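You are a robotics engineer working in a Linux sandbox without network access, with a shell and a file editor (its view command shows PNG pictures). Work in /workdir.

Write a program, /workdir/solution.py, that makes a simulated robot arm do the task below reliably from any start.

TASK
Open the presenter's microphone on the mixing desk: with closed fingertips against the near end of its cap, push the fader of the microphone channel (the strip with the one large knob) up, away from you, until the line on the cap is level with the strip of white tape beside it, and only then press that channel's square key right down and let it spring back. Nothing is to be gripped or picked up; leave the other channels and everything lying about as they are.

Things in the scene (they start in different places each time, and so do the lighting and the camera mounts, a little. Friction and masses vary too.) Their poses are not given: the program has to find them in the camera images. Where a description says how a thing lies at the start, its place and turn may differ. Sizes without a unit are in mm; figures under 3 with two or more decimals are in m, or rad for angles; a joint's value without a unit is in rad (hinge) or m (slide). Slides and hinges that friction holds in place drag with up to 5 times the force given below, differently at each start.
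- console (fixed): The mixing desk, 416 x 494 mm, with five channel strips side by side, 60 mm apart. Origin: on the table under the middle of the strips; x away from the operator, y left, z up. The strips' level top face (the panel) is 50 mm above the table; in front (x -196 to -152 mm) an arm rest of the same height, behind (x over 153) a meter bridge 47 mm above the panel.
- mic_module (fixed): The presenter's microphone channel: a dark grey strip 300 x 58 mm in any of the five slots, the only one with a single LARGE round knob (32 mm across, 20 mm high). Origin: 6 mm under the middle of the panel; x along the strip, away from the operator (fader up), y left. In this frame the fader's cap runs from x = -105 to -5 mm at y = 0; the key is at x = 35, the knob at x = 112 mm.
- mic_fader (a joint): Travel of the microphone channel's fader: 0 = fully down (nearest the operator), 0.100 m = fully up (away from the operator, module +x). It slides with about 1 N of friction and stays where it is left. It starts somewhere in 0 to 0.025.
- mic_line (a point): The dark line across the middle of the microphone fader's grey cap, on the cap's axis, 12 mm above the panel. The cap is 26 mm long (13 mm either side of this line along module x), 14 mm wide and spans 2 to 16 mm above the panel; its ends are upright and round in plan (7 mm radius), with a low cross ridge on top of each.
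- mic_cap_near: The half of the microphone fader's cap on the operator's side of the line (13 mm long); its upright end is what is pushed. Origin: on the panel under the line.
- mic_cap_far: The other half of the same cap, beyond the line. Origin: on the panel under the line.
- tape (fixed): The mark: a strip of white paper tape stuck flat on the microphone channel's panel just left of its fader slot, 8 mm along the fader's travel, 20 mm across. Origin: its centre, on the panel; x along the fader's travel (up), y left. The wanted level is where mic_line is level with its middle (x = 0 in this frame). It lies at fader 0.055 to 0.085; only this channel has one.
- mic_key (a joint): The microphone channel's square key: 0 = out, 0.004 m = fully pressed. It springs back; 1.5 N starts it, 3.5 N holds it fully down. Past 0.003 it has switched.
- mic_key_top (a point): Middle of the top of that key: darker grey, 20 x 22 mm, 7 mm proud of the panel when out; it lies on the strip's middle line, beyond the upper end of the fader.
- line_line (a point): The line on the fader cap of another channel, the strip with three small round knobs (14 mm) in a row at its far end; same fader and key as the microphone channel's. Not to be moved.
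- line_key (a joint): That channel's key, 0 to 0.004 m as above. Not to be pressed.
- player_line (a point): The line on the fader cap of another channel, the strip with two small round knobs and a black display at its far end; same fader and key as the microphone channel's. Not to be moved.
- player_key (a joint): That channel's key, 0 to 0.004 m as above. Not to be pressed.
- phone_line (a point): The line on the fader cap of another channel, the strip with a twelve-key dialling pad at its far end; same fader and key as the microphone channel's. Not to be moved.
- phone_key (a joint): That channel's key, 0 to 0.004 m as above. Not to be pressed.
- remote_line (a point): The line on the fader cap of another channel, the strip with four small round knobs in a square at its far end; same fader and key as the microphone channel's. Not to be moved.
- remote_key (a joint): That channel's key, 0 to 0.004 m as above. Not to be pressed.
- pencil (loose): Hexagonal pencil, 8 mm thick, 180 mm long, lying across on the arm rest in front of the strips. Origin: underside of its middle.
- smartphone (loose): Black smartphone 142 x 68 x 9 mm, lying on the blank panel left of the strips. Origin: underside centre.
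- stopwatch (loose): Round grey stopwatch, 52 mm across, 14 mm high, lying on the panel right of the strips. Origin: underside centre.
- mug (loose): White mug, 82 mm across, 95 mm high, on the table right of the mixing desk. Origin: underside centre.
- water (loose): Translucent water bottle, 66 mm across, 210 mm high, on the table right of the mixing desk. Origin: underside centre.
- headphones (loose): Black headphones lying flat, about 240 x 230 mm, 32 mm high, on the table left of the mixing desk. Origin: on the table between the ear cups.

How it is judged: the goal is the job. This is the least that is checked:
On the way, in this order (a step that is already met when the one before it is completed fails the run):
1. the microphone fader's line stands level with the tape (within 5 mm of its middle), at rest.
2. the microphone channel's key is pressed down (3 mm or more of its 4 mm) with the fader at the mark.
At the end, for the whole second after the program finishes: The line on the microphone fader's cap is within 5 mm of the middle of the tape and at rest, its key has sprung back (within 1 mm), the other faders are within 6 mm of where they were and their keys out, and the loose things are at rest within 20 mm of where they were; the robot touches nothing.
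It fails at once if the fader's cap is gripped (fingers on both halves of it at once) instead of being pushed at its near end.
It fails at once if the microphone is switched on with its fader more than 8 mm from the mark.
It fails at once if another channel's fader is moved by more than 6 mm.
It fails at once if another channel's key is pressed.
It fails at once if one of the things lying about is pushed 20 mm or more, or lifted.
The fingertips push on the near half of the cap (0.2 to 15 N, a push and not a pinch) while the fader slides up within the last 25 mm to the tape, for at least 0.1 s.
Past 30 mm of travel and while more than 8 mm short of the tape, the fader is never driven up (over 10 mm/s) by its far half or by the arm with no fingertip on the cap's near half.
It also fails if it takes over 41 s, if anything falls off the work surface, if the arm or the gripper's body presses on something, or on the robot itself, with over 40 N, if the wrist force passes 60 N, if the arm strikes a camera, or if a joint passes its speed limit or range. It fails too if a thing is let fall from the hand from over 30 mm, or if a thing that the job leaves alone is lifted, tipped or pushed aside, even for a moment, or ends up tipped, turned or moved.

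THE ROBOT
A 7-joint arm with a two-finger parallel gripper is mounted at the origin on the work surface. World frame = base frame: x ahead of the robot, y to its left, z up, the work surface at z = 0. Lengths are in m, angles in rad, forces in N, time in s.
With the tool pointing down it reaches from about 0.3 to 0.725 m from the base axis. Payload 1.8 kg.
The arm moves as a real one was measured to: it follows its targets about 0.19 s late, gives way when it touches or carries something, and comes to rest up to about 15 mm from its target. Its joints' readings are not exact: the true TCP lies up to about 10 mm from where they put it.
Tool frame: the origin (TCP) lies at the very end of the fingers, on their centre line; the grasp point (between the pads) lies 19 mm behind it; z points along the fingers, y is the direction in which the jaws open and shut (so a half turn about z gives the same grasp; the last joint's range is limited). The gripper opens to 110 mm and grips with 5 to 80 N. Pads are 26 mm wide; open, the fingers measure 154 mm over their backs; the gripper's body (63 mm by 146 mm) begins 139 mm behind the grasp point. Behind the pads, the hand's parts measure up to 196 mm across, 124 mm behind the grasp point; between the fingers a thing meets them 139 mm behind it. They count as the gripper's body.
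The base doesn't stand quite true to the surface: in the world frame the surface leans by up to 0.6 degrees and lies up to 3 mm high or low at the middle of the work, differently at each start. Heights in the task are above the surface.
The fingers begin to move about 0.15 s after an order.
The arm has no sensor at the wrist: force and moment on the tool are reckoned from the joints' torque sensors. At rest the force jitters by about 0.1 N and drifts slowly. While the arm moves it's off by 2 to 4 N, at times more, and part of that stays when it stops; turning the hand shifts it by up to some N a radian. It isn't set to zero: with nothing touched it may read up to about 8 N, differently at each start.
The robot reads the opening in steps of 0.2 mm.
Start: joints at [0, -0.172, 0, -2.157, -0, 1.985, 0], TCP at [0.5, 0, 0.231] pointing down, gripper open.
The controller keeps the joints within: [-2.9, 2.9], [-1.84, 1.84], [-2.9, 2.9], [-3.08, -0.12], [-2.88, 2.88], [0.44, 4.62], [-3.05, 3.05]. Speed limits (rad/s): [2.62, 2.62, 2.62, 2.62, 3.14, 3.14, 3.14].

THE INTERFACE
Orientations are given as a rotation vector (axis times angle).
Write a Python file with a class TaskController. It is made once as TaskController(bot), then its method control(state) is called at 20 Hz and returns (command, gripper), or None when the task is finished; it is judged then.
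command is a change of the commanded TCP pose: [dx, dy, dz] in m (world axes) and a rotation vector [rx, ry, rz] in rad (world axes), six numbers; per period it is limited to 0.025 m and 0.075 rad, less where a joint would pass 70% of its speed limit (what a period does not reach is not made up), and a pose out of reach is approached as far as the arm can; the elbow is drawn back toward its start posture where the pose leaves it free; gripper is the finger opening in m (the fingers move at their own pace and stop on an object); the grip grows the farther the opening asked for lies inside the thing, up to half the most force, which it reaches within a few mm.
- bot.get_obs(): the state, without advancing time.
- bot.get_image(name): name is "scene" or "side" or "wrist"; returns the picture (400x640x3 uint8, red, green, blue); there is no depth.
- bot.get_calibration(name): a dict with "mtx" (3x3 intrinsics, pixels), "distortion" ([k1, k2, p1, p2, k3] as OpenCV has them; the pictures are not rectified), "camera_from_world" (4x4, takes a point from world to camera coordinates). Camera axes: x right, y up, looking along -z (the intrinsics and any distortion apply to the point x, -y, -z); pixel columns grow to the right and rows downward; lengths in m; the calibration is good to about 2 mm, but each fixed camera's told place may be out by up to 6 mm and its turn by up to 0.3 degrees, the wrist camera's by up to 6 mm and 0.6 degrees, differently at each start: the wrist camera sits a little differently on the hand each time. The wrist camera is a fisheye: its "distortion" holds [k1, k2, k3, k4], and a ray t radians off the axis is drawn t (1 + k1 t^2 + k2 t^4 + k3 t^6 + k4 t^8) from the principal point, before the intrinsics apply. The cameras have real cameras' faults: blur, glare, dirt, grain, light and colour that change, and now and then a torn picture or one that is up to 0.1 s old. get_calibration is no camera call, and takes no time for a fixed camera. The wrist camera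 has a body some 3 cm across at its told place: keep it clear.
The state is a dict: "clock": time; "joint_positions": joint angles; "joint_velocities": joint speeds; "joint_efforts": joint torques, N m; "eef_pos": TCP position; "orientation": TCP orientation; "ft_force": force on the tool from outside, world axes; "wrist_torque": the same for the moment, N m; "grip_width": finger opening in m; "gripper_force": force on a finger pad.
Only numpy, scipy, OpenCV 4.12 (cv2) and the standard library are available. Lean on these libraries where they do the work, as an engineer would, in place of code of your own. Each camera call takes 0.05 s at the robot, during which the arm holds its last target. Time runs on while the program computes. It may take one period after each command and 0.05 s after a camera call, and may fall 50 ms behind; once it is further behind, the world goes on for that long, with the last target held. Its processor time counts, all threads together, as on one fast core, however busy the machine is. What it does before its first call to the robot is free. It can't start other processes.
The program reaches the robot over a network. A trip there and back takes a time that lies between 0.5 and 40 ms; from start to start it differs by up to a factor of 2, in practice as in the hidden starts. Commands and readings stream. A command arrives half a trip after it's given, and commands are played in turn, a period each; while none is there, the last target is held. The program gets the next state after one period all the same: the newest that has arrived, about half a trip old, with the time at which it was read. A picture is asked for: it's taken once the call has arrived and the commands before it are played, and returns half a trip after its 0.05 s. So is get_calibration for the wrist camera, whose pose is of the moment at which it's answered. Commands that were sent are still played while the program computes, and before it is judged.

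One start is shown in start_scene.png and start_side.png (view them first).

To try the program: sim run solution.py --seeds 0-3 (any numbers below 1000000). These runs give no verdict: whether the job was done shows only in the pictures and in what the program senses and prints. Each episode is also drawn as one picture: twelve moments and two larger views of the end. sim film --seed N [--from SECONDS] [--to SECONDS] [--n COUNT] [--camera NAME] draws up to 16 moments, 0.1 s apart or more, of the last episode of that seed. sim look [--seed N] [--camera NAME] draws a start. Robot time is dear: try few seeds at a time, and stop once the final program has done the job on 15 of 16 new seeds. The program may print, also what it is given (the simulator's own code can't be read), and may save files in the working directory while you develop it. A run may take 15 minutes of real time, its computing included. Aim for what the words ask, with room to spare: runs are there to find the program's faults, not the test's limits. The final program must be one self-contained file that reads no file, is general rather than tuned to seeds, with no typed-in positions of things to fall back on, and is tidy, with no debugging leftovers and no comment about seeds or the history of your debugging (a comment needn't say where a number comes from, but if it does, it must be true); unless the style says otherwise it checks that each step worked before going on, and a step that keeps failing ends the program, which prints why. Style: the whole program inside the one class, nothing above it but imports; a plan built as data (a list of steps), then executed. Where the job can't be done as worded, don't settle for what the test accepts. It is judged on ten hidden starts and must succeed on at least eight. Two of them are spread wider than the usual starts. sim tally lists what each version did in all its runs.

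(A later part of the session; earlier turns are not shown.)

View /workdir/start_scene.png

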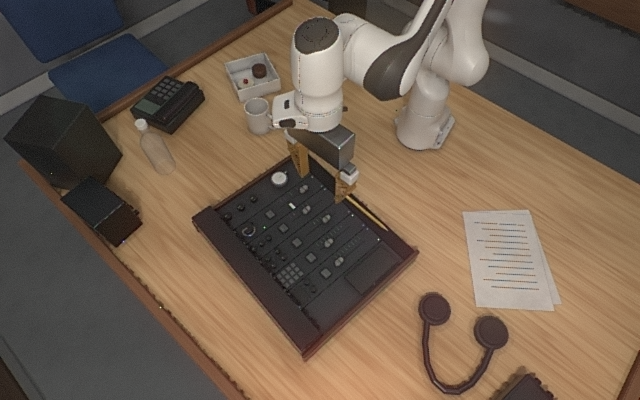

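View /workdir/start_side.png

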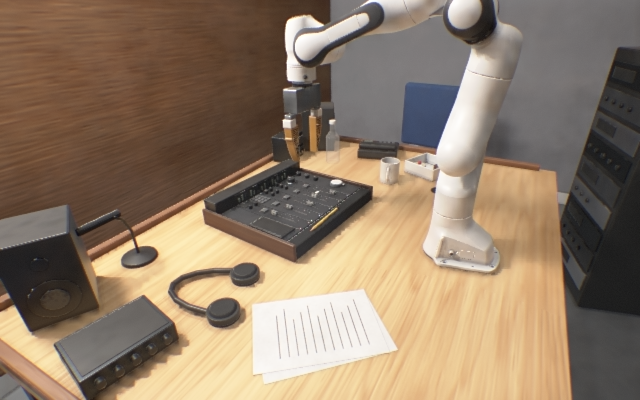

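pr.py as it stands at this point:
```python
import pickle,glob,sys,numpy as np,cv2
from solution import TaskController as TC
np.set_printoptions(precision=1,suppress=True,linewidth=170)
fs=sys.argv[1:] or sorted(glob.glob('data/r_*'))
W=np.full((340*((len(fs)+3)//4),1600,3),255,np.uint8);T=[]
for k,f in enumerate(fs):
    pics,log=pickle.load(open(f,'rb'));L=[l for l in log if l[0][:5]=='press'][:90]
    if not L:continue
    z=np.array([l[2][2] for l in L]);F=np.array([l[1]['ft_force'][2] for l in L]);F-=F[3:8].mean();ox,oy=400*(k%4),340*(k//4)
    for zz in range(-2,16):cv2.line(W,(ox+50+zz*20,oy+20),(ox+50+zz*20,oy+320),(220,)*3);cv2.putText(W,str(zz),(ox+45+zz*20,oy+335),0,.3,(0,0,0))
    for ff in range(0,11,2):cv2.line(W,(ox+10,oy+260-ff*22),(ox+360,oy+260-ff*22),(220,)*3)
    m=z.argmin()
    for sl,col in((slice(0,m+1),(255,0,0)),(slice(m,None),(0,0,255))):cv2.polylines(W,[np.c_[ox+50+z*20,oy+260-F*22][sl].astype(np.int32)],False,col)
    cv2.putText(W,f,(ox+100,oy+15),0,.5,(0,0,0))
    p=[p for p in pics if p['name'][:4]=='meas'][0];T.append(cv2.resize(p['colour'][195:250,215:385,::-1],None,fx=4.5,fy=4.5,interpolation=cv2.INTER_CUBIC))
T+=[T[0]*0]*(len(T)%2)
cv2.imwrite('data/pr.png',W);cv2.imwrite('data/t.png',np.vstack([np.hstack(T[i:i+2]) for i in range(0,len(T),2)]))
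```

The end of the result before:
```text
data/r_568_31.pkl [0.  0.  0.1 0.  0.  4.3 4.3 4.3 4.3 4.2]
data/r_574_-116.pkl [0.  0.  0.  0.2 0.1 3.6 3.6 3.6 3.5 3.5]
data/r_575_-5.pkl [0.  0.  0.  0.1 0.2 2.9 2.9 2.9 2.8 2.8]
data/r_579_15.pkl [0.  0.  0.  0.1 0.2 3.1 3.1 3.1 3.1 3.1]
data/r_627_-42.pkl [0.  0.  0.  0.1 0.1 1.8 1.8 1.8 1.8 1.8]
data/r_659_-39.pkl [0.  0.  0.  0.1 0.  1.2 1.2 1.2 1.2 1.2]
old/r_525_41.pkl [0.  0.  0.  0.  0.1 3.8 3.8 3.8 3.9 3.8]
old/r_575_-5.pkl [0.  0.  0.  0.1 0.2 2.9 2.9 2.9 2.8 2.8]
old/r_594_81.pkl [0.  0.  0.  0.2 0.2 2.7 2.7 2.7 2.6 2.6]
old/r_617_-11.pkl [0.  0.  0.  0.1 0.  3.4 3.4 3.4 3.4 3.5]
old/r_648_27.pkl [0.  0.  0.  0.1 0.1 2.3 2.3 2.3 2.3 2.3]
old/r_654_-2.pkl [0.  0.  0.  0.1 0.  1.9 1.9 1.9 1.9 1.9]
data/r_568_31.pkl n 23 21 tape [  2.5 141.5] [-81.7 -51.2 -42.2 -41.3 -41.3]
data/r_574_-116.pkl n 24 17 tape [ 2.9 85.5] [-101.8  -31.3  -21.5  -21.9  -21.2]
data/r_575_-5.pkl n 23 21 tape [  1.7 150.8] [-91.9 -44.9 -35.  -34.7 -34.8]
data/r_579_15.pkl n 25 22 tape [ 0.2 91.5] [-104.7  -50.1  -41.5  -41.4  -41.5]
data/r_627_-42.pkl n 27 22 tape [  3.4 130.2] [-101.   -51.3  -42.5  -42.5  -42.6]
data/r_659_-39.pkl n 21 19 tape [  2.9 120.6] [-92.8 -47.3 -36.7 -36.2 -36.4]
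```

```bash
cd /workdir; cat solution.py rec_tail.py > inj.py; cat >> inj.py <<'E'
_B2=TaskController
class TaskController(_B2):
    hit=False
    def read_line(s,*e):
        if s.name[:4]=='push' and not s.hit:
            s.hit=True;raise RuntimeError('injected')
        super().read_line(*e)
E
sim run inj.py --seeds 6; cat solution.py
```

```text
seed 6: ran (39.34 s, 0.38 s of it while the program computed)
  peaks (forces smoothed over 0.04 s; joint_speed as a share of its limit): {'wrist_N': 9.7, 'joint_speed': 0.18}
  printed:
      0.1 find the desk                  [-68.5 110.5 171.5] None None 
      2.8 find the taped channel         [-69.   -1.4  81.5] -21.6 None 
      3.2 measure the fingertips         [-72.   -4.2  88.9] -21.6 None (array([10. ,  2.3, -7.6]), 60, array([ 571.1, -115.1,   60.3]), np.float64(-4.2))
      5.4 close the fingers              [-114.7   58.5   50.9] -21.6 None 
          line -102.0 tip [-116.5   57.1   51. ] n 20
      5.7 read the tape and the cap      [-116.6   57.5   50.8] -21.4 -102.0 
      9.1 lower the tip behind the cap   [-120.9   60.1    7.5] -21.4 -102.0 
    push the fader to the tape, try 1: injected
          line -31.3 tip [-114.7   89.6   69.7] n 20
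          line -22.7 tip [-35.6  59.7   5.4] n 13
          line -21.9 tip [-34.8  59.8   5.4] n 13
     25.9 push the fader to the tape     [-34.8  59.8   5.4] -21.4 -21.9 
          line -21.9 tip [-44.9  59.9  31.3] n 22
     28.5 leave the cap                  [-44.9  59.9  31.3] -21.4 -21.9 
     32.8 line up over the key           [48.1 60.1 15.6] -21.4 -21.9 
     36.8 press the key                  [49.1 60.  13.7] -21.4 -21.9 
    confirm the result, try 1: out of time
    Stopped: could not confirm the result.
    press: min z 3.7 Fmax 8.7 [48.4 60.   3.7]
    push y,z range [59.1  5.4] [89.9 69.8]
    saved 574_-116 min n 11
seed 6 drawn, picture: /workdir/pics/film_18_6.png
1 run
from collections import deque

import cv2
import numpy as np
from scipy.ndimage import gaussian_filter1d, uniform_filter1d
from scipy.optimize import least_squares
from scipy.spatial.transform import Rotation


class TaskController:
    """Pushes the microphone's fader up to the tape, then presses that channel's key.

    All measuring is done with the wrist camera. The panel's markings (seams, scale
    ticks, screws) give the camera's pose over the desk, and the fingertips are found
    in the same camera, so errors of the camera mount and of the joint readings cancel.

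    The panel frame has its origin in the middle of the strips' top face, x away from
    the operator, y left, z up. Places in it are in mm; the robot's own are in m.
    "The tip" is the middle of the closed fingertips' leading edge.
    """

    # The desk (mm).
    PANEL_HEIGHT = 50.0
    PITCH = 60
    STRIPS = (-120, -60, 0, 60, 120)
    FADER_BOTTOM = -105.0
    TAPE_RANGE = (-50.0, -20.0)
    CAP_HALF = 13.0
    LINE_HEIGHT = 12.0
    KEY_X = 35.0
    KEY_OUT, KEY_DOWN = 7.0, 3.0
    MAP_HALF = 180
    FEWEST_PATCHES = 6

    # The hand, and how it is used (mm, N).
    PAD_HALF = 13.0
    TIP_SHORTER = 1.5  # the fingers touch this much later than their outline suggests
    OPEN, SHUT = 0.11, 0.0
    CLEAR_HEIGHT = 32.0
    KEY_HOVER = 14.0
    PUSH_HEIGHT = 6.5
    RUN_UP = 5.0
    LEVEL_AIM, LEVEL_LIMIT = 1.2, 3.5
    PRESS_FORCE = 7.5
    FORCE_LIMIT = 18.0

    # The arm: link geometry (a, d, twist in quarter turns) and an approximate model of
    # its stiffness (N m/rad, N/m) and joint friction (N m).
    LINKS = ((0, 0.333, 0), (0, 0, -1), (0, 0.316, 1), (0.0825, 0, 1),
             (-0.0825, 0.384, -1), (0, 0, 1), (0.088, 0, 1))
    WRIST_TO_FLANGE, WRIST_TO_TCP = 0.13, 0.3483
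    JOINT_STIFFNESS = np.diag([40.0, 30, 50, 25, 35, 25, 10])
    HAND_STIFFNESS = np.diag([400.0, 400, 400, 10, 10, 10])
    JOINT_FRICTION = np.array([0.3, 0.85, 0.3, 0.75, 0.0, 0.65, 0.3])
    REVERSAL = 0.0015

    # Control.
    PERIOD = 0.05
    LAG_PERIODS = 7
    TRIM_GAIN = 1.6
    TRIM_LIMIT = 0.025
    TRIES = 3
    DEADLINE = 35.5

    def __init__(self, bot):
        self.bot = bot
        self.markings = self.draw_markings()
        self.marking_detail = self.detail(self.markings)
        self.patches = [(x, y - 24, 18, 12) for x in (-92, -55, -18) for y in self.STRIPS]
        self.patches += [(x, y, 8, 13) for x in (-143, 143) for y in range(-150, 151, self.PITCH)]

        self.state = bot.get_obs()
        self.reference = self.state["eef_pos"].copy()
        self.recent = deque([self.reference] * self.LAG_PERIODS, self.LAG_PERIODS)
        self.trim = np.zeros(3)
        self.attitude = Rotation.from_rotvec(self.state["orientation"])
        self.wanted = self.commanded = (self.reference, self.attitude)
        self.sliding = np.zeros(7)  # which way each joint last turned, -1 to 1
        self.grip = self.OPEN

        self.desk = None            # world from panel, by the latest picture
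        self.yaw = 0.0
        self.tip_in_tool = np.array([self.PAD_HALF, 0.0, 0.0]) / 1000
        self.anchor = None          # the tip in the world and on the panel, at that picture
        self.strip_y = self.tape_x = self.line_x = None
        self.key_out = None         # how the key looked before it was pressed

        self.plan = [
            ("find the desk", self.find_desk),
            ("find the taped channel", self.find_channel),
            ("measure the fingertips", self.measure_fingertips),
            ("close the fingers", self.close_fingers),
            ("read the tape and the cap", self.read_fader),
            ("lower the tip behind the cap", self.lower_behind_cap),
            ("push the fader to the tape", self.push_fader),
            ("leave the cap", self.leave_cap),
            ("line up over the key", self.line_up_over_key),
            ("press the key", self.press_key),
            ("confirm the result", self.check_result),
        ]
        self.commands = self.execute()

    def control(self, state):
        self.state = state
        return next(self.commands, None)

    def execute(self):
        """Runs the plan. A step raises RuntimeError when its check fails."""
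        for name, step in self.plan:
            for attempt in range(self.TRIES):
                try:
                    yield from step(attempt)
                    break
                except RuntimeError as fault:
                    print(f"{name}, try {attempt + 1}: {fault}")
                    if attempt + 1 == self.TRIES or self.state["clock"] > self.DEADLINE:
                        print(f"Stopped: could not {name}.")
                        yield from self.back_off()
                        return
        print(f"Done: key pressed, line {self.line_x - self.tape_x:+.1f} mm from the tape.")

    @staticmethod
    def require(condition, fault):
        if not condition:
            raise RuntimeError(fault)

    # ---------------------------------------------------------------- steps

    def find_desk(self, attempt):
        if attempt:
            yield from self.move(self.reference + [0.0, 0.0, 0.05], speed=80, within=4)
        self.search_desk(self.take_picture())

    def find_channel(self, attempt):
        """Only the microphone's strip has a tape."""
        yield from self.go((-72, (0, 45, -45)[attempt], 80), speed=110, within=4)
        picture = self.take_picture()
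        self.search_desk(picture)
        found = sorted((*self.find_tape(picture, y), y) for y in self.STRIPS)
        contrast, self.tape_x, self.strip_y = found[-1]
        self.require(contrast > max(12, 2.5 * found[-2][0]), "no strip stands out as taped")

    def measure_fingertips(self, attempt):
        if attempt:
            yield from self.go((-30, (0, 25, -25)[attempt], 60), speed=80, within=4)
        tips = np.array([self.find_fingertips(self.take_picture()) for _ in range(3)])
        tip = np.median(tips, axis=0)
        spread = np.sort(np.linalg.norm(tips - tip, axis=1))[1]
        self.require(spread < 1.5, "the pictures disagree about the fingertips")
        self.require(np.linalg.norm(tip - [self.PAD_HALF, 0, 0]) < 14, "implausible fingertips")
        self.tip_in_tool = (tip - [0, 0, self.TIP_SHORTER]) / 1000
        self.look()

    def close_fingers(self, attempt):
        self.grip = self.SHUT
        yield from self.go(self.reading_place(0), speed=90, within=3)
        yield from self.hold(0.8, until=lambda: self.state["grip_width"] < 0.002)
        self.require(self.state["grip_width"] < 0.002, "the fingers did not shut")

    def read_fader(self, attempt):
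        if attempt:
            yield from self.go(self.reading_place(attempt), speed=80, within=3)
        self.read_line(self.FADER_BOTTOM - 3, self.tape_x - 15)
        tapes = []
        for _ in range(3):
            picture = self.look()
            tapes.append(self.find_tape(picture, self.strip_y)[1])
        self.require(abs(np.median(tapes) - self.tape_x) < 2.5, "the tape readings disagree")
        self.tape_x = np.median(tapes)
        self.key_out = self.key_view(picture, margin=0)

    def lower_behind_cap(self, attempt):
        x = self.line_x - self.CAP_HALF - self.RUN_UP
        yield from self.go((x, self.strip_y, 24), speed=45, within=1.5)
        self.look()
        yield from self.go((x, self.strip_y, self.PUSH_HEIGHT), speed=22, within=1.5)
        self.look()
        off = self.tip() - (x, self.strip_y, self.PUSH_HEIGHT)
        self.require(np.all(np.abs(off) < (4, 2, 2.5)), f"the tip is off by {off.round(1)} mm")

    def push_fader(self, attempt):
        """Pushes in strokes that end short of the tape, reading the line after each."""
        if attempt:
            yield from self.withdraw()
            yield from self.go(self.reading_place(attempt), speed=110, within=5)
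            self.read_line(self.FADER_BOTTOM - 3, self.tape_x + 10)
            if self.tape_x - self.line_x < self.LEVEL_LIMIT:
                self.require_level()
                return
            yield from self.lower_behind_cap(0)
        reach = self.CAP_HALF
        for _ in range(5):
            short = self.tape_x - self.line_x
            if short < self.LEVEL_AIM:
                break
            goal = self.tape_x - (9.0 if short > 16 else 0.3)
            yield from self.go((goal - reach, self.strip_y, self.PUSH_HEIGHT),
                               speed=22 if short > 16 else 9)
            expected = self.tip()[0] + reach
            self.read_line(expected - 7, expected + 7)
            reach = self.line_x - self.tip()[0]
            self.require(abs(reach - self.CAP_HALF) < 5, "the cap is not against the fingertips")
        self.require_level()

    def withdraw(self):
        """Backs away from the cap before rising, so as not to brush it."""
        x, _, height = self.tip()
        if height < 20:
            yield from self.go((x - 13, self.strip_y, self.PUSH_HEIGHT + 3), speed=25, within=6)
            yield from self.go((x - 13, self.strip_y, self.CLEAR_HEIGHT), speed=45, within=4)

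    def leave_cap(self, attempt):
        yield from self.withdraw()
        if attempt:
            yield from self.go(self.reading_place(attempt), speed=110, within=5)
        self.confirm_level()

    def line_up_over_key(self, attempt):
        place = np.array([self.KEY_X + self.PAD_HALF, self.strip_y, self.KEY_HOVER])
        yield from self.go((*place[:2], self.CLEAR_HEIGHT + 15 * attempt), speed=75, within=3)
        self.look()
        yield from self.go(place, speed=30, within=1.5)
        self.look()
        off = self.tip() - place
        self.require(np.all(np.abs(off) < 4), f"the tip is off by {off.round(1)} mm")

    def press_key(self, attempt):
        """Goes down until the key's stop carries clearly more than its spring, and up again."""
        free = yield from self.force_at_rest()
        self.reference = self.world_point((self.KEY_X + self.PAD_HALF, self.strip_y, self.KEY_HOVER))
        hover = self.reference
        loads = deque([0.0] * 3, 3)
        for _ in range(70):
            self.reference = self.reference - [0, 0, 0.012 * self.PERIOD]
            yield self.command(trim=(1, 1, 0))
            loads.append(self.state["ft_force"][2] - free[2])
            if min(loads) > self.PRESS_FORCE + attempt:
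                break
        load = (yield from self.force_at_rest())[2] - free[2]
        height = self.tip()[2]
        for point in np.linspace(self.reference, hover, 14):
            self.reference = point
            yield self.command(trim=(0, 0, 0))
        yield from self.force_at_rest()
        self.require(load > 6 and -1 < height < self.KEY_DOWN + 2.5,
                     f"the key did not go down ({load:.1f} N, tip {height:.1f} mm over the panel)")

    def check_result(self, attempt):
        if not attempt:
            yield from self.go((self.KEY_X, self.strip_y, self.CLEAR_HEIGHT + 10), speed=60, within=6)
        yield from self.go(self.reading_place(attempt), speed=110, within=5)
        self.confirm_level()
        self.require(self.key_depth(self.look()) < 2, "the key has not sprung back")

    def reading_place(self, attempt):
        """A place with the whole fader in view; a retry looks from aside, away from any glare."""
        return -115, self.strip_y + (0, 30, -30)[attempt], 70 if attempt else 50

    def require_level(self):
        off = self.line_x - self.tape_x
        self.require(abs(off) < self.LEVEL_LIMIT, f"the line is {off:+.1f} mm from the tape")

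    def confirm_level(self):
        self.read_line(self.tape_x - 10, self.tape_x + 10)
        self.require_level()

    def back_off(self):
        self.restart_reference()
        away = Rotation.from_euler("z", self.yaw).apply([-0.01, 0.0, 0.04])
        yield from self.move(self.reference + away, speed=60, within=10, guarded=False)

    # --------------------------------------------------------------- motion

    def jacobians(self):
        """The arm's Jacobians at the flange and at the TCP."""
        origin, frame, origins, axes = np.zeros(3), np.eye(3), [], []
        for (a, d, twist), angle in zip(self.LINKS, self.state["joint_positions"]):
            origin = origin + a * frame[:, 0]
            frame = frame @ Rotation.from_euler("XZ", [twist * np.pi / 2, angle]).as_matrix()
            origin = origin + d * frame[:, 2]
            origins.append(origin)
            axes.append(frame[:, 2])
        return [np.hstack([np.cross(axes, origin + length * frame[:, 2] - origins), axes]).T
                for length in (self.WRIST_TO_FLANGE, self.WRIST_TO_TCP)]

    @staticmethod
    def difference(new, old):
        return np.r_[new[0] - old[0], (new[1] * old[1].inv()).as_rotvec()]

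    def command(self, trim=(1, 1, 1)):
        """One period's command: the reference, an integral trim, and a lead against friction."""
        error = self.recent[0] - self.state["eef_pos"]
        self.trim += self.TRIM_GAIN * self.PERIOD * error * trim
        self.trim = np.clip(self.trim, -self.TRIM_LIMIT, self.TRIM_LIMIT)
        self.recent.append(self.reference)
        wanted = (self.reference + self.trim, self.attitude)

        flange, tcp = self.jacobians()
        turning = np.linalg.pinv(tcp) @ self.difference(wanted, self.wanted)
        self.sliding = np.clip(self.sliding + turning / self.REVERSAL, -1, 1)
        stiffness = flange.T @ self.HAND_STIFFNESS @ flange + self.JOINT_STIFFNESS
< truncated lines 328-337 >
...reference = self.state["eef_pos"].copy()
        self.trim = self.wanted[0] - self.reference
        self.recent.extend([self.reference] * self.LAG_PERIODS)

    def hold(self, seconds, until):
        for _ in range(round(seconds / self.PERIOD)):
            if until():
                return
            yield self.command()

    def force_at_rest(self):
        forces = []
        for _ in range(8):
            yield self.command(trim=(0, 0, 0))
            forces.append(self.state["ft_force"])
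        return np.mean(forces[4:], axis=0)

    def move(self, target, speed, within=1.0, guarded=True):
        """Moves the TCP straight to a world point (mean speed in mm/s), square to the desk."""
        start, force = self.reference, self.state["ft_force"]
        attitude = Rotation.from_euler("xz", [np.pi, self.yaw])
        turn = (attitude * self.attitude.inv()).as_rotvec()
        seconds = max(0.4, np.linalg.norm(target - start) * 1000 / speed, np.linalg.norm(turn) / 0.4)
        shares = (1 - np.cos(np.linspace(0, np.pi, round(seconds / self.PERIOD) + 1))) / 2
        for before, share in zip(shares, shares[1:]):
            self.reference = start + share * (target - start)
            self.attitude = Rotation.from_rotvec((share - before) * turn) * self.attitude
            yield self.command()
            if guarded and np.linalg.norm(self.state["ft_force"] - force) > self.FORCE_LIMIT:
                self.restart_reference()
                raise RuntimeError("the hand met something")
        yield from self.hold(0.25, until=lambda: False)
        yield from self.hold(1.0, until=lambda: (
            np.linalg.norm(self.state["eef_pos"] - target) * 1000 < within
            and np.abs(self.state["joint_velocities"]).max() < 0.01))

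    def go(self, place, **how):
        """Moves the tip to a place over the panel."""
        self.require(self.state["clock"] < self.DEADLINE, "out of time")
        yield from self.move(self.world_point(place), **how)

    def world_point(self, place):
        """The TCP position that puts the tip at a place over the panel."""
        world, panel = self.anchor
        tip = world + Rotation.from_euler("z", self.yaw).apply(place - panel) / 1000
        return tip - self.attitude.apply(self.tip_in_tool)

    def tip_in_world(self, state):
        return state["eef_pos"] + Rotation.from_rotvec(state["orientation"]).apply(self.tip_in_tool)

    def tip(self):
        """Where the tip is over the panel now."""
        world, panel = self.anchor
        moved = self.tip_in_world(self.state) - world
        return panel + Rotation.from_euler("z", -self.yaw).apply(moved) * 1000

    # ------------------------------------------------------------- pictures

    def take_picture(self):
        colour = self.bot.get_image("wrist")
        picture = dict(self.bot.get_calibration("wrist"))
        self.state = self.bot.get_obs()
        picture.update(
            colour=colour, state=self.state,
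            grey=cv2.cvtColor(colour, cv2.COLOR_RGB2GRAY).astype(np.float32),
            view=np.diag([1.0, -1.0, -1.0, 1.0]) @ picture["camera_from_world"])
        return picture

    @staticmethod
    def pose(rotvec, position):
        matrix = np.eye(4)
        matrix[:3, :3] = Rotation.from_rotvec(rotvec).as_matrix()
        matrix[:3, 3] = position
        return matrix

    @staticmethod
    def project(picture, frame, points):
        """Pixels of points given in mm in a frame (4x4, world from frame)."""
        view = picture["view"] @ frame
        rays = points.reshape(-1, 3) / 1000 @ view[:3, :3].T + view[:3, 3]
        flat = (rays[:, :2] / rays[:, 2:]).reshape(-1, 1, 2)
        pixels = cv2.fisheye.distortPoints(flat, picture["mtx"], picture["distortion"])
        return pixels.reshape(*points.shape[:-1], 2)

    def rectify(self, picture, frame, xs, ys, z=0.0, image=None):
        """The picture resampled on a level plane of a frame: rows along xs, columns along ys."""
        points = np.stack(np.broadcast_arrays(xs[:, None], ys[None, :], z), axis=-1)
        pixels = self.project(picture, frame, points).astype(np.float32)
        return cv2.remap(picture["grey"] if image is None else image, pixels, None,
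                         cv2.INTER_CUBIC, borderMode=cv2.BORDER_REPLICATE)

    @staticmethod
    def detail(image):
        """Band-pass with local contrast levelled out, so that glare counts for little."""
        band = cv2.GaussianBlur(image, (0, 0), 1.0) - cv2.GaussianBlur(image, (0, 0), 3.0)
        return band / np.sqrt(cv2.blur(band * band, (21, 21)) + 4.0)

    @staticmethod
    def peak(values, index):
        """The fractional index of the maximum at a whole index."""
        if not 0 < index < len(values) - 1:
            return float(index)
        before, at, after = values[index - 1:index + 2]
        return index + np.clip(0.5 * (before - after) / min(before - 2 * at + after, -1e-9), -1, 1)

    # ------------------------------------------------------- the desk's pose

    def draw_markings(self):
        """What all five strips have in common, in grey levels at 1 mm a pixel."""
        size = 2 * self.MAP_HALF + 1
        axis = (np.arange(5 * size) - (5 * size - 1) / 2) / 5
        x, across = np.meshgrid(axis, axis, indexing="ij")
        y = (across + self.PITCH / 2) % self.PITCH - self.PITCH / 2
        seams = (abs(y) > 29) & (abs(across) < 151.5) & (abs(x) < 150)
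        screws = np.hypot(abs(x) - 143.7, abs(y) - 22) < 2.9
        tick = np.round((x - self.FADER_BOTTOM) / 12.5)
        ticks = ((abs(x - self.FADER_BOTTOM - 12.5 * tick) < 0.5) & (abs(tick - 4) <= 4)
                 & (abs(y + 18) < np.where(tick % 2, 4.5, 6.5)))
        keys = (abs(x - self.KEY_X) < 10) & (abs(y) < 11)
        bezels = (abs(x - self.KEY_X) < 13) & (abs(y) < 14)
        grey = (abs(across) < 150) * (90 * (screws | ticks) + 70 * keys - 30 * bezels) - 80 * seams
        return cv2.resize(grey.astype(np.float32), (size, size), interpolation=cv2.INTER_AREA)

    def search_desk(self, picture):
        """Finds the desk anywhere in the picture: a sweep over place and turn, then a fit."""
        hand = picture["state"]["eef_pos"]
        height = self.PANEL_HEIGHT / 1000 if self.desk is None else self.desk[2, 3]
        below = self.pose([0, 0, 0], [hand[0] + 0.08, hand[1], height])
        desk, _ = self.fit_desk(picture, self.sweep(picture, below), tilt_weight=10)
        self.adopt(picture, *self.fit_desk(picture, self.centre_on_strips(picture, desk), tilt_weight=10))
        self.yaw = np.arctan2(self.desk[1, 0], self.desk[0, 0])

    def sweep(self, picture, frame):
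        """The place and turn on a frame's plane at which the markings match best."""
        step, half = 2, 170
        axis = step * np.arange(-half, half + 1.0)
        plane = self.detail(self.rectify(picture, frame, axis, axis))
        model = self.detail(cv2.GaussianBlur(self.markings, (0, 0), 0.8)[20:-20:step, 20:-20:step])
        candidates = []
        for degrees in np.arange(-36.0, 36.1, 1.5):
            turn = cv2.getRotationMatrix2D((half, half), -degrees, 1.0)
            scores = cv2.matchTemplate(cv2.warpAffine(plane, turn, plane.shape), model, cv2.TM_CCORR)
            _, score, _, (column, row) = cv2.minMaxLoc(scores)
            candidates.append((score, degrees, row, column))
        _, degrees, row, column = max(candidates)
        centre = step * (np.array([row, column]) + len(model) // 2 - half) / 1000
        return (frame @ self.pose([0, 0, np.radians(degrees)], [0, 0, 0])
                @ self.pose([0, 0, 0], [*centre, 0]))

    def centre_on_strips(self, picture, desk):
        """The strips repeat, so a fit can be out by whole strips: picks the shift that covers all."""
        axis = np.arange(-self.MAP_HALF, self.MAP_HALF + 1.0)
        shift = max(self.STRIPS, key=lambda y: np.sum(
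            self.detail(self.rectify(picture, desk, axis, axis + y)) * self.marking_detail))
        return desk @ self.pose([0, 0, 0], [0, shift / 1000, 0])

    def match_patches(self, picture, desk):
        """Finds patches of the markings near where a pose puts them: panel points, pixels."""
        axis = np.arange(-self.MAP_HALF, self.MAP_HALF + 1.0)
        plane = self.detail(self.rectify(picture, desk, axis, axis))
        slack, points, seen = 6, [], []
        for x, y, dx, dy in self.patches:
            i, j = x + self.MAP_HALF, y + self.MAP_HALF
            scores = cv2.matchTemplate(
                plane[i - dx - slack:i + dx + slack + 1, j - dy - slack:j + dy + slack + 1],
                self.marking_detail[i - dx:i + dx + 1, j - dy:j + dy + 1], cv2.TM_CCOEFF_NORMED)
            _, score, _, (column, row) = cv2.minMaxLoc(scores)
            if score > 0.6 and max(abs(row - slack), abs(column - slack)) < slack:
                points.append((x, y, 0.0))
                seen.append((x + self.peak(scores[:, column], row) - slack,
                             y + self.peak(scores[row], column) - slack, 0.0))
        return np.array(points), self.project(picture, desk, np.array(seen)) if seen else None

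    def fit_desk(self, picture, desk, tilt_weight):
        """Refines a pose of the desk. Returns it with the number of patches that agree."""
        for _ in range(2):
            points, pixels = self.match_patches(picture, desk)
            if len(points) < 5:
                return desk, 0

            def residuals(change):
                moved = desk @ self.pose(change[:3], change[3:])
                misses = self.project(picture, moved, points) - pixels
                return np.r_[misses.ravel(), tilt_weight * change[:2]]

            fit = least_squares(residuals, np.zeros(6), loss="soft_l1", f_scale=0.5,
                                x_scale="jac", max_nfev=20, ftol=1e-4)
            desk = desk @ self.pose(fit.x[:3], fit.x[3:])
        return desk, int(np.sum(np.hypot(*fit.fun[:-2].reshape(-1, 2).T) < 0.9))

    def adopt(self, picture, desk, agreeing):
        self.require(agreeing >= self.FEWEST_PATCHES, "the panel's markings were not recognised")
        self.desk = desk
        tip = self.tip_in_world(picture["state"])
        self.anchor = tip, desk[:3, :3].T @ (tip - desk[:3, 3]) * 1000

    def look(self):
        """Takes a picture and updates the desk's pose from it."""
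        for _ in range(self.TRIES):
            picture = self.take_picture()
            desk, agreeing = self.fit_desk(picture, self.desk, tilt_weight=50)
            if agreeing >= self.FEWEST_PATCHES:
                break
        self.adopt(picture, desk, agreeing)
        return picture

    # ------------------------------------------------- tape, cap, fingertips

    def find_tape(self, picture, strip_y):
        """The most tape-like bar left of a strip's slot: its contrast and its x."""
        xs = np.arange(self.TAPE_RANGE[0] - 16, self.TAPE_RANGE[1] + 16, 0.25)
        lane = self.rectify(picture, self.desk, xs, strip_y + np.arange(11.0, 26.0))
        bars = uniform_filter1d(lane, 20, axis=0)
        contrast = np.median(bars - np.maximum(np.roll(bars, 32, 0), np.roll(bars, -32, 0)), axis=1)
        slope = gaussian_filter1d(np.median(lane, axis=1), 4, order=1)
        edges = np.roll(slope, 16) - np.roll(slope, -16)
        rough = 44 + np.argmax(contrast[44:-44])
        best = rough - 8 + np.argmax(edges[rough - 8:rough + 9])
        return contrast[rough], xs[0] + 0.25 * self.peak(edges, best)

    def find_line(self, picture, low, high):
        """The x of the dark line across the microphone's cap, between two limits, or NaN."""
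        xs = np.arange(low - 12, high + 12, 0.25)
        ys = self.strip_y + np.arange(-12.0, 12.1)
        lane = self.rectify(picture, self.desk, xs, ys, self.LINE_HEIGHT)
        top = gaussian_filter1d(lane[:, 7:18].mean(axis=1), 1.5)
        beside = np.minimum(lane[:, :3].mean(axis=1), lane[:, -3:].mean(axis=1))
        notch = np.minimum(np.roll(top, 8), np.roll(top, -8)) - top
        body = uniform_filter1d(top - beside, 88)
        score = (np.maximum(notch, 0) * np.maximum(body, 8))[48:-48]
        best = 48 + np.argmax(score)
        if notch[best] < 8:
            return np.nan
        best += np.argmin(top[best - 3:best + 4]) - 3
        return xs[0] + 0.25 * self.peak(-top, best)

    def read_line(self, low, high):
        """Reads the line, between two limits, until two pictures in a row agree."""
        previous = np.nan
        for _ in range(5):
            reading = self.find_line(self.look(), low, high)
            if abs(reading - previous) < 0.8:
                self.line_x = (reading + previous) / 2
                return
            previous = reading
        raise RuntimeError("the line on the cap could not be read")

    def key_view(self, picture, margin):
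        """The key's top, at 0.5 mm a pixel, as if it were out."""
        return self.rectify(picture, self.desk, self.KEY_X + np.arange(-5 - margin, 12.1 + margin, 0.5),
                            self.strip_y + np.arange(-8 - margin, 8.1 + margin, 0.5), self.KEY_OUT)

    def key_depth(self, picture):
        """How far the key stands below where it was (mm), by its parallax."""
        margin = 3
        scores = cv2.matchTemplate(self.key_view(picture, margin), self.key_out, cv2.TM_CCOEFF_NORMED)
        column, row = cv2.minMaxLoc(scores)[3]
        shift = 0.5 * self.peak(scores[:, column], row) - margin
        camera = np.linalg.inv(picture["view"] @ self.desk)[:3, 3] * 1000
        return shift * (camera[2] - self.KEY_OUT) / (camera[0] - self.KEY_X)

    def find_fingertips(self, picture):
        """The tip in the tool frame (mm), from the open orange fingers over the grey panel.

        Their known gap, against the gap that is seen, gives their distance from the camera.
        """
        state = picture["state"]
        tool = self.pose(state["orientation"], state["eef_pos"])
        colour = picture["colour"].astype(np.float32)
        orange = colour[..., 0] - colour[..., 2]
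        gap = state["grip_width"] * 1000
        xs, outward = np.arange(-20, 30, 0.25), np.arange(-14, 20, 0.25)
        corners = []
        for side in (1, -1):
            plane = self.rectify(picture, tool, xs, side * (gap / 2 + outward), image=orange)
            rise = gaussian_filter1d(np.median(plane[abs(xs + 3) < 7], axis=0), 4, order=1)
            face = np.argmax(rise[:-24])
            fall = -gaussian_filter1d(plane[:, face + 4:face + 14].mean(axis=1), 4, order=1)
            front = 72 + np.argmax(fall[72:])
            self.require(rise[face] > 0.5, "the fingertips were not seen")
            corners.append((xs[0] + 0.25 * self.peak(fall, front),
                            side * (gap / 2 + outward[0] + 0.25 * self.peak(rise, face)), 0.0))
        camera = np.linalg.inv(picture["view"] @ tool)[:3, 3] * 1000
        return camera + (np.mean(corners, axis=0) - camera) * gap / (corners[0][1] - corners[1][1])
```

```bash
cd /workdir; python3 - <<'E'
s=open('solution.py').read()
def rep(a,b):
    global s
    assert a in s,a
    s=s.replace(a,b)
rep("0, 0]) < 14,","0, 0]) < 16,")
rep('''                        yield from self.back_off()
''','''                        if self.state["clock"] < self.LAST_RETREAT:
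                            yield from self.back_off()
''')
rep("    DEADLINE = 35.5\n","    DEADLINE, LAST_RETREAT = 35.5, 38.5\n")
rep("WRIST_TO_FLANGE","WRIST_TO_HAND");rep("at the flange and at the TCP","at the hand, where its stiffness acts, and at the TCP");rep("flange","hand")
rep("    REVERSAL = 0.0015\n","    REVERSAL = 0.0015  # rad of travel over which the friction lead builds up\n")
rep("    FEWEST_PATCHES = 6\n","    FEWEST_PATCHES = 6  # patches of markings that must agree on a pose\n")
rep("        self.patches = [(x","        # Patches to track, as centre and half size: scale ticks by a seam, and screws by a seam.\n        self.patches = [(x")
rep("        self.adopt(picture, *self.fit_desk(picture, self.centre_on_strips(picture, desk), tilt_weight=10))","        desk = self.centre_on_strips(picture, desk)\n        self.adopt(picture, *self.fit_desk(picture, desk, tilt_weight=10))")
rep('''        return self.rectify(picture, self.desk, self.KEY_X + np.arange(-5 - margin, 12.1 + margin, 0.5),
                            self.strip_y + np.arange(-8 - margin, 8.1 + margin, 0.5), self.KEY_OUT)''','''        xs = self.KEY_X + np.arange(-5 - margin, 12.1 + margin, 0.5)
        ys = self.strip_y + np.arange(-8 - margin, 8.1 + margin, 0.5)
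        return self.rectify(picture, self.desk, xs, ys, self.KEY_OUT)''')
rep('''        self.reference = self.world_point((self.KEY_X + self.PAD_HALF, self.strip_y, self.KEY_HOVER))
        hover = self.reference
''','''        hover = self.world_point((self.KEY_X + self.PAD_HALF, self.strip_y, self.KEY_HOVER))
        self.reference = hover
''')
rep('"""Pushes in strokes that end short of the tape, reading the line after each."""','"""Pushes to short of the tape, then slowly up to it, reading the line after each stroke."""')
open('solution.py','w').write(s)
E
python3 - <<'E'
import pickle,glob,numpy as np,cv2
from solution import TaskController as TC
T=[]
for f in sorted(glob.glob('data/r_*')):
    pics,log=pickle.load(open(f,'rb'))
    class B:get_obs=staticmethod(lambda:pics[0]['state'])
    c=TC(B);a=[p for p in pics if p['name'][:4]=='read'][-1];b=pics[-1]
    if b['name'][:4]!='conf':continue
    r=[c.rectify(p,p['desk'],np.arange(70,-210,-1.),np.arange(260,-260,-1.),8.,cv2.cvtColor(p['colour'],cv2.COLOR_RGB2GRAY)) for p in(a,b)]
    T.append(np.dstack([r[0],r[0],r[1]]))
T+=[T[0]*0]*(-len(T)%3)
cv2.imwrite('data/t.png',np.vstack([np.hstack(T[i:i+3]) for i in range(0,len(T),3)]))
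E
sim run solution.py --seeds 100-107
```

View /workdir/data/t.png

```text
seed 100: ran (30.08 s, 0.37 s of it while the program computed)
  peaks (forces smoothed over 0.04 s; joint_speed as a share of its limit): {'wrist_N': 7.92, 'joint_speed': 0.23}
  printed:
    Done: key pressed, line -0.5 mm from the tape.
seed 101: ran (30.31 s, 0.35 s of it while the program computed)
  peaks (forces smoothed over 0.04 s; joint_speed as a share of its limit): {'wrist_N': 9.98, 'joint_speed': 0.2}
  printed:
    Done: key pressed, line -0.3 mm from the tape.
seed 102: ran (29.11 s, 0.34 s of it while the program computed)
  peaks (forces smoothed over 0.04 s; joint_speed as a share of its limit): {'wrist_N': 9.94, 'joint_speed': 0.24}
  printed:
    Done: key pressed, line -0.6 mm from the tape.
seed 103: ran (29.33 s, 0.36 s of it while the program computed)
  peaks (forces smoothed over 0.04 s; joint_speed as a share of its limit): {'wrist_N': 9.21, 'joint_speed': 0.2}
  printed:
    Done: key pressed, line -1.1 mm from the tape.
seed 104: ran (29.18 s, 0.35 s of it while the program computed)
  peaks (forces smoothed over 0.04 s; joint_speed as a share of its limit): {'wrist_N': 8.21, 'joint_speed': 0.23}
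  printed:
    Done: key pressed, line -0.8 mm from the tape.
seed 105: ran (30.3 s, 0.38 s of it while the program computed)
  peaks (forces smoothed over 0.04 s; joint_speed as a share of its limit): {'wrist_N': 8.19, 'joint_speed': 0.23}
  printed:
    Done: key pressed, line -0.6 mm from the tape.
seed 106: ran (30.44 s, 0.35 s of it while the program computed)
  peaks (forces smoothed over 0.04 s; joint_speed as a share of its limit): {'wrist_N': 8.07, 'joint_speed': 0.23}
  printed:
    Done: key pressed, line -0.5 mm from the tape.
seed 107: ran (30.89 s, 0.36 s of it while the program computed)
  peaks (forces smoothed over 0.04 s; joint_speed as a share of its limit): {'wrist_N': 11.18, 'joint_speed': 0.21}
  printed:
    Done: key pressed, line -0.5 mm from the tape.
seed 100 drawn, picture: /workdir/pics/film_26_100.png
seed 101 drawn, picture: /workdir/pics/film_26_101.png
seed 102 drawn, picture: /workdir/pics/film_26_102.png
seed 103 drawn, picture: /workdir/pics/film_26_103.png
seed 104 drawn, picture: /workdir/pics/film_26_104.png
seed 105 drawn, picture: /workdir/pics/film_26_105.png
seed 106 drawn, picture: /workdir/pics/film_26_106.png
seed 107 drawn, picture: /workdir/pics/film_26_107.png
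8 run
```

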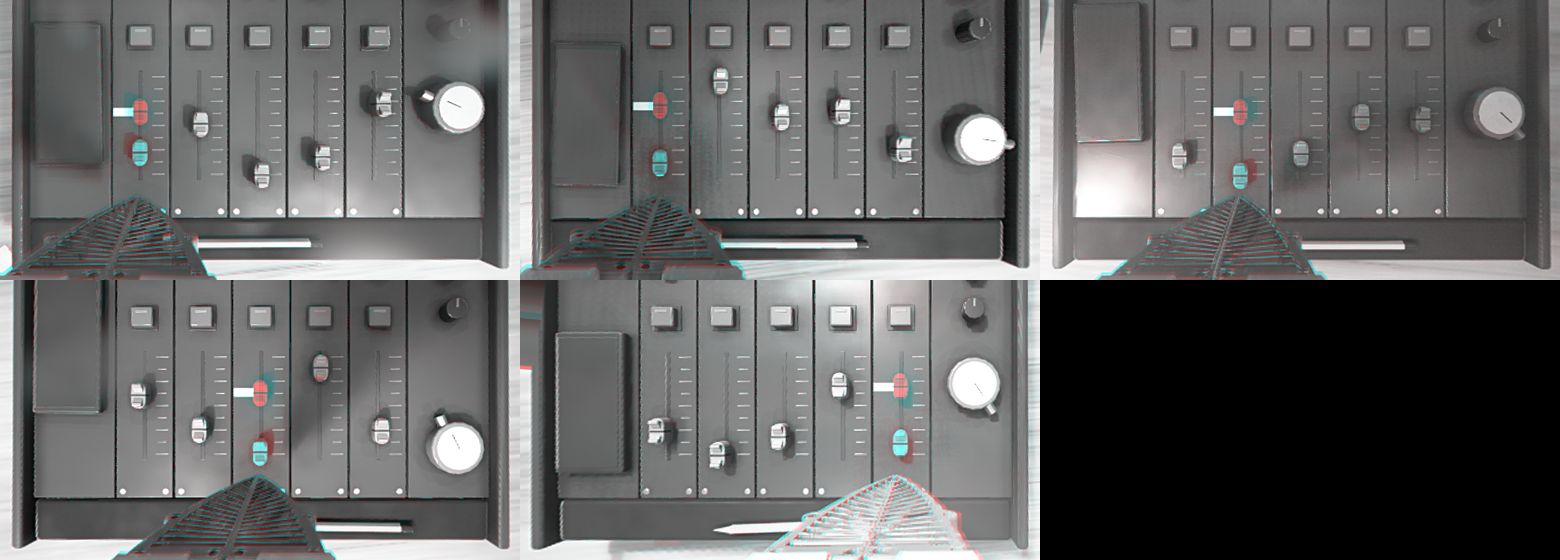

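```bash
cd /workdir; sim run solution.py --seeds 108-115 | grep -v drawn; python3 - <<'E'
import glob,cv2,numpy as np
T=[]
for s in range(100,116):
    im=cv2.imread(sorted(glob.glob(f'pics/film_*_{s}.png'))[-1])[675:975,80:480].copy();cv2.putText(im,str(s),(5,290),0,.6,(0,0,255),2);T.append(im)
cv2.imwrite('data/t.png',np.vstack([np.hstack(T[i:i+4]) for i in range(0,16,4)]))
E
sim tally
```

View /workdir/data/t.png

```text
seed 108: ran (30.72 s, 0.38 s of it while the program computed)
  peaks (forces smoothed over 0.04 s; joint_speed as a share of its limit): {'wrist_N': 10.73, 'joint_speed': 0.25}
  printed:
    Done: key pressed, line -0.8 mm from the tape.
seed 109: ran (31.07 s, 0.36 s of it while the program computed)
  peaks (forces smoothed over 0.04 s; joint_speed as a share of its limit): {'wrist_N': 8.39, 'joint_speed': 0.19}
  printed:
    Done: key pressed, line -0.9 mm from the tape.
seed 110: ran (32.1 s, 0.37 s of it while the program computed)
  peaks (forces smoothed over 0.04 s; joint_speed as a share of its limit): {'wrist_N': 9.32, 'joint_speed': 0.2}
  printed:
    Done: key pressed, line -0.9 mm from the tape.
seed 111: ran (28.57 s, 0.37 s of it while the program computed)
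  peaks (forces smoothed over 0.04 s; joint_speed as a share of its limit): {'wrist_N': 10.35, 'joint_speed': 0.26}
  printed:
    Done: key pressed, line -0.5 mm from the tape.
seed 112: ran (29.8 s, 0.37 s of it while the program computed)
  peaks (forces smoothed over 0.04 s; joint_speed as a share of its limit): {'wrist_N': 10.73, 'joint_speed': 0.23}
  printed:
    Done: key pressed, line -0.5 mm from the tape.
seed 113: ran (30.07 s, 0.35 s of it while the program computed)
  peaks (forces smoothed over 0.04 s; joint_speed as a share of its limit): {'wrist_N': 8.52, 'joint_speed': 0.23}
  printed:
    Done: key pressed, line -0.6 mm from the tape.
seed 114: ran (29.86 s, 0.41 s of it while the program computed)
  peaks (forces smoothed over 0.04 s; joint_speed as a share of its limit): {'wrist_N': 7.92, 'joint_speed': 0.19}
  printed:
    Done: key pressed, line -0.9 mm from the tape.
seed 115: ran (30.37 s, 0.36 s of it while the program computed)
  peaks (forces smoothed over 0.04 s; joint_speed as a share of its limit): {'wrist_N': 11.35, 'joint_speed': 0.19}
  printed:
    Done: key pressed, line -1.0 mm from the tape.
8 run
version 1, probe.py: 3 runs, on seeds 0-2; peak wrist force 1 N, highest fall 0 mm, largest shift of a thing to be left alone 0 mm
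version 2, probe2.py: 2 runs, on seeds 3-4; peak wrist force 1 N, highest fall 0 mm, largest shift of a thing to be left alone 0 mm
version 3, rec.py: 2 runs, on seeds 0-1; peak wrist force 12 N, highest fall 0 mm, largest shift of a thing to be left alone 0 mm
version 4, rec.py: 4 runs, on seeds 2-5; peak wrist force 10 N, highest fall 0 mm, largest shift of a thing to be left alone 0 mm
version 5, rec.py: 6 runs, on seeds 4,6-10; peak wrist force 11 N, highest fall 0 mm, largest shift of a thing to be left alone 0 mm
version 6, inj.py: 1 runs, on seeds 6; peak wrist force 10 N, highest fall 0 mm, largest shift of a thing to be left alone 0 mm
version 7, solution.py as it stands: 16 runs, on seeds 100-115; peak wrist force 11 N, highest fall 0 mm, largest shift of a thing to be left alone 0 mm
```

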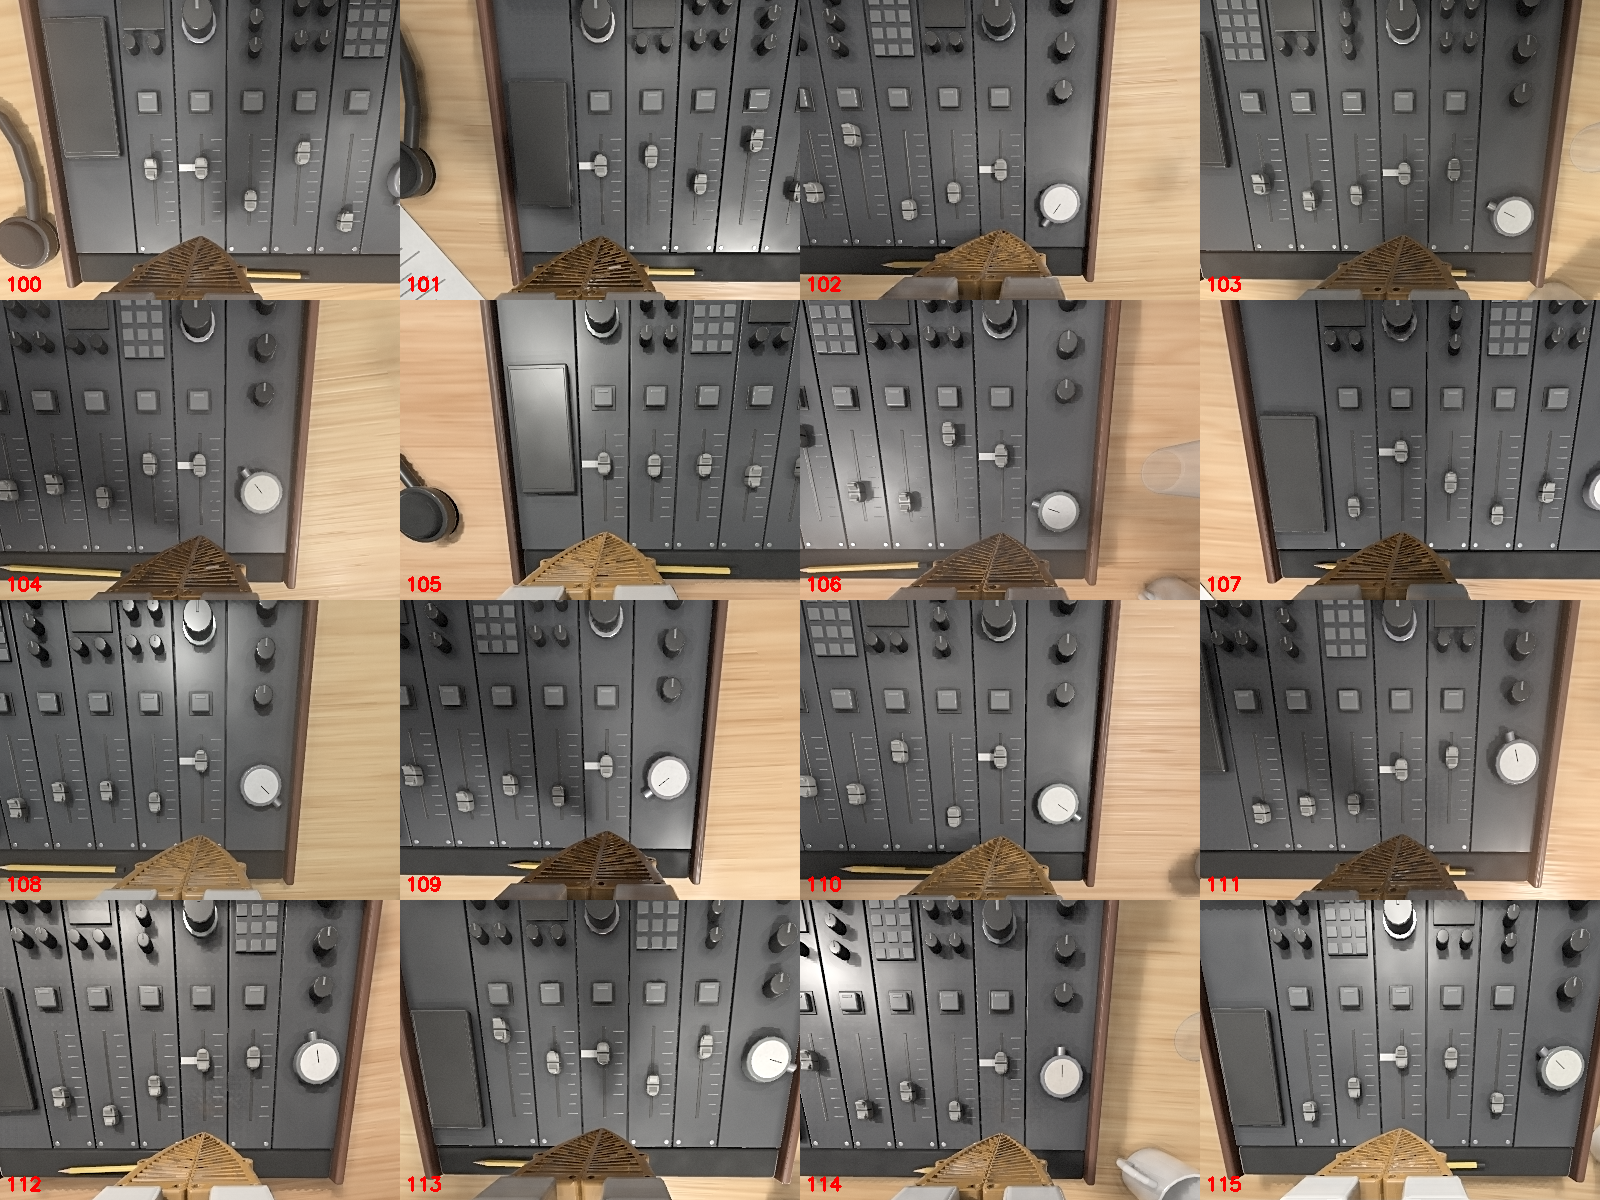

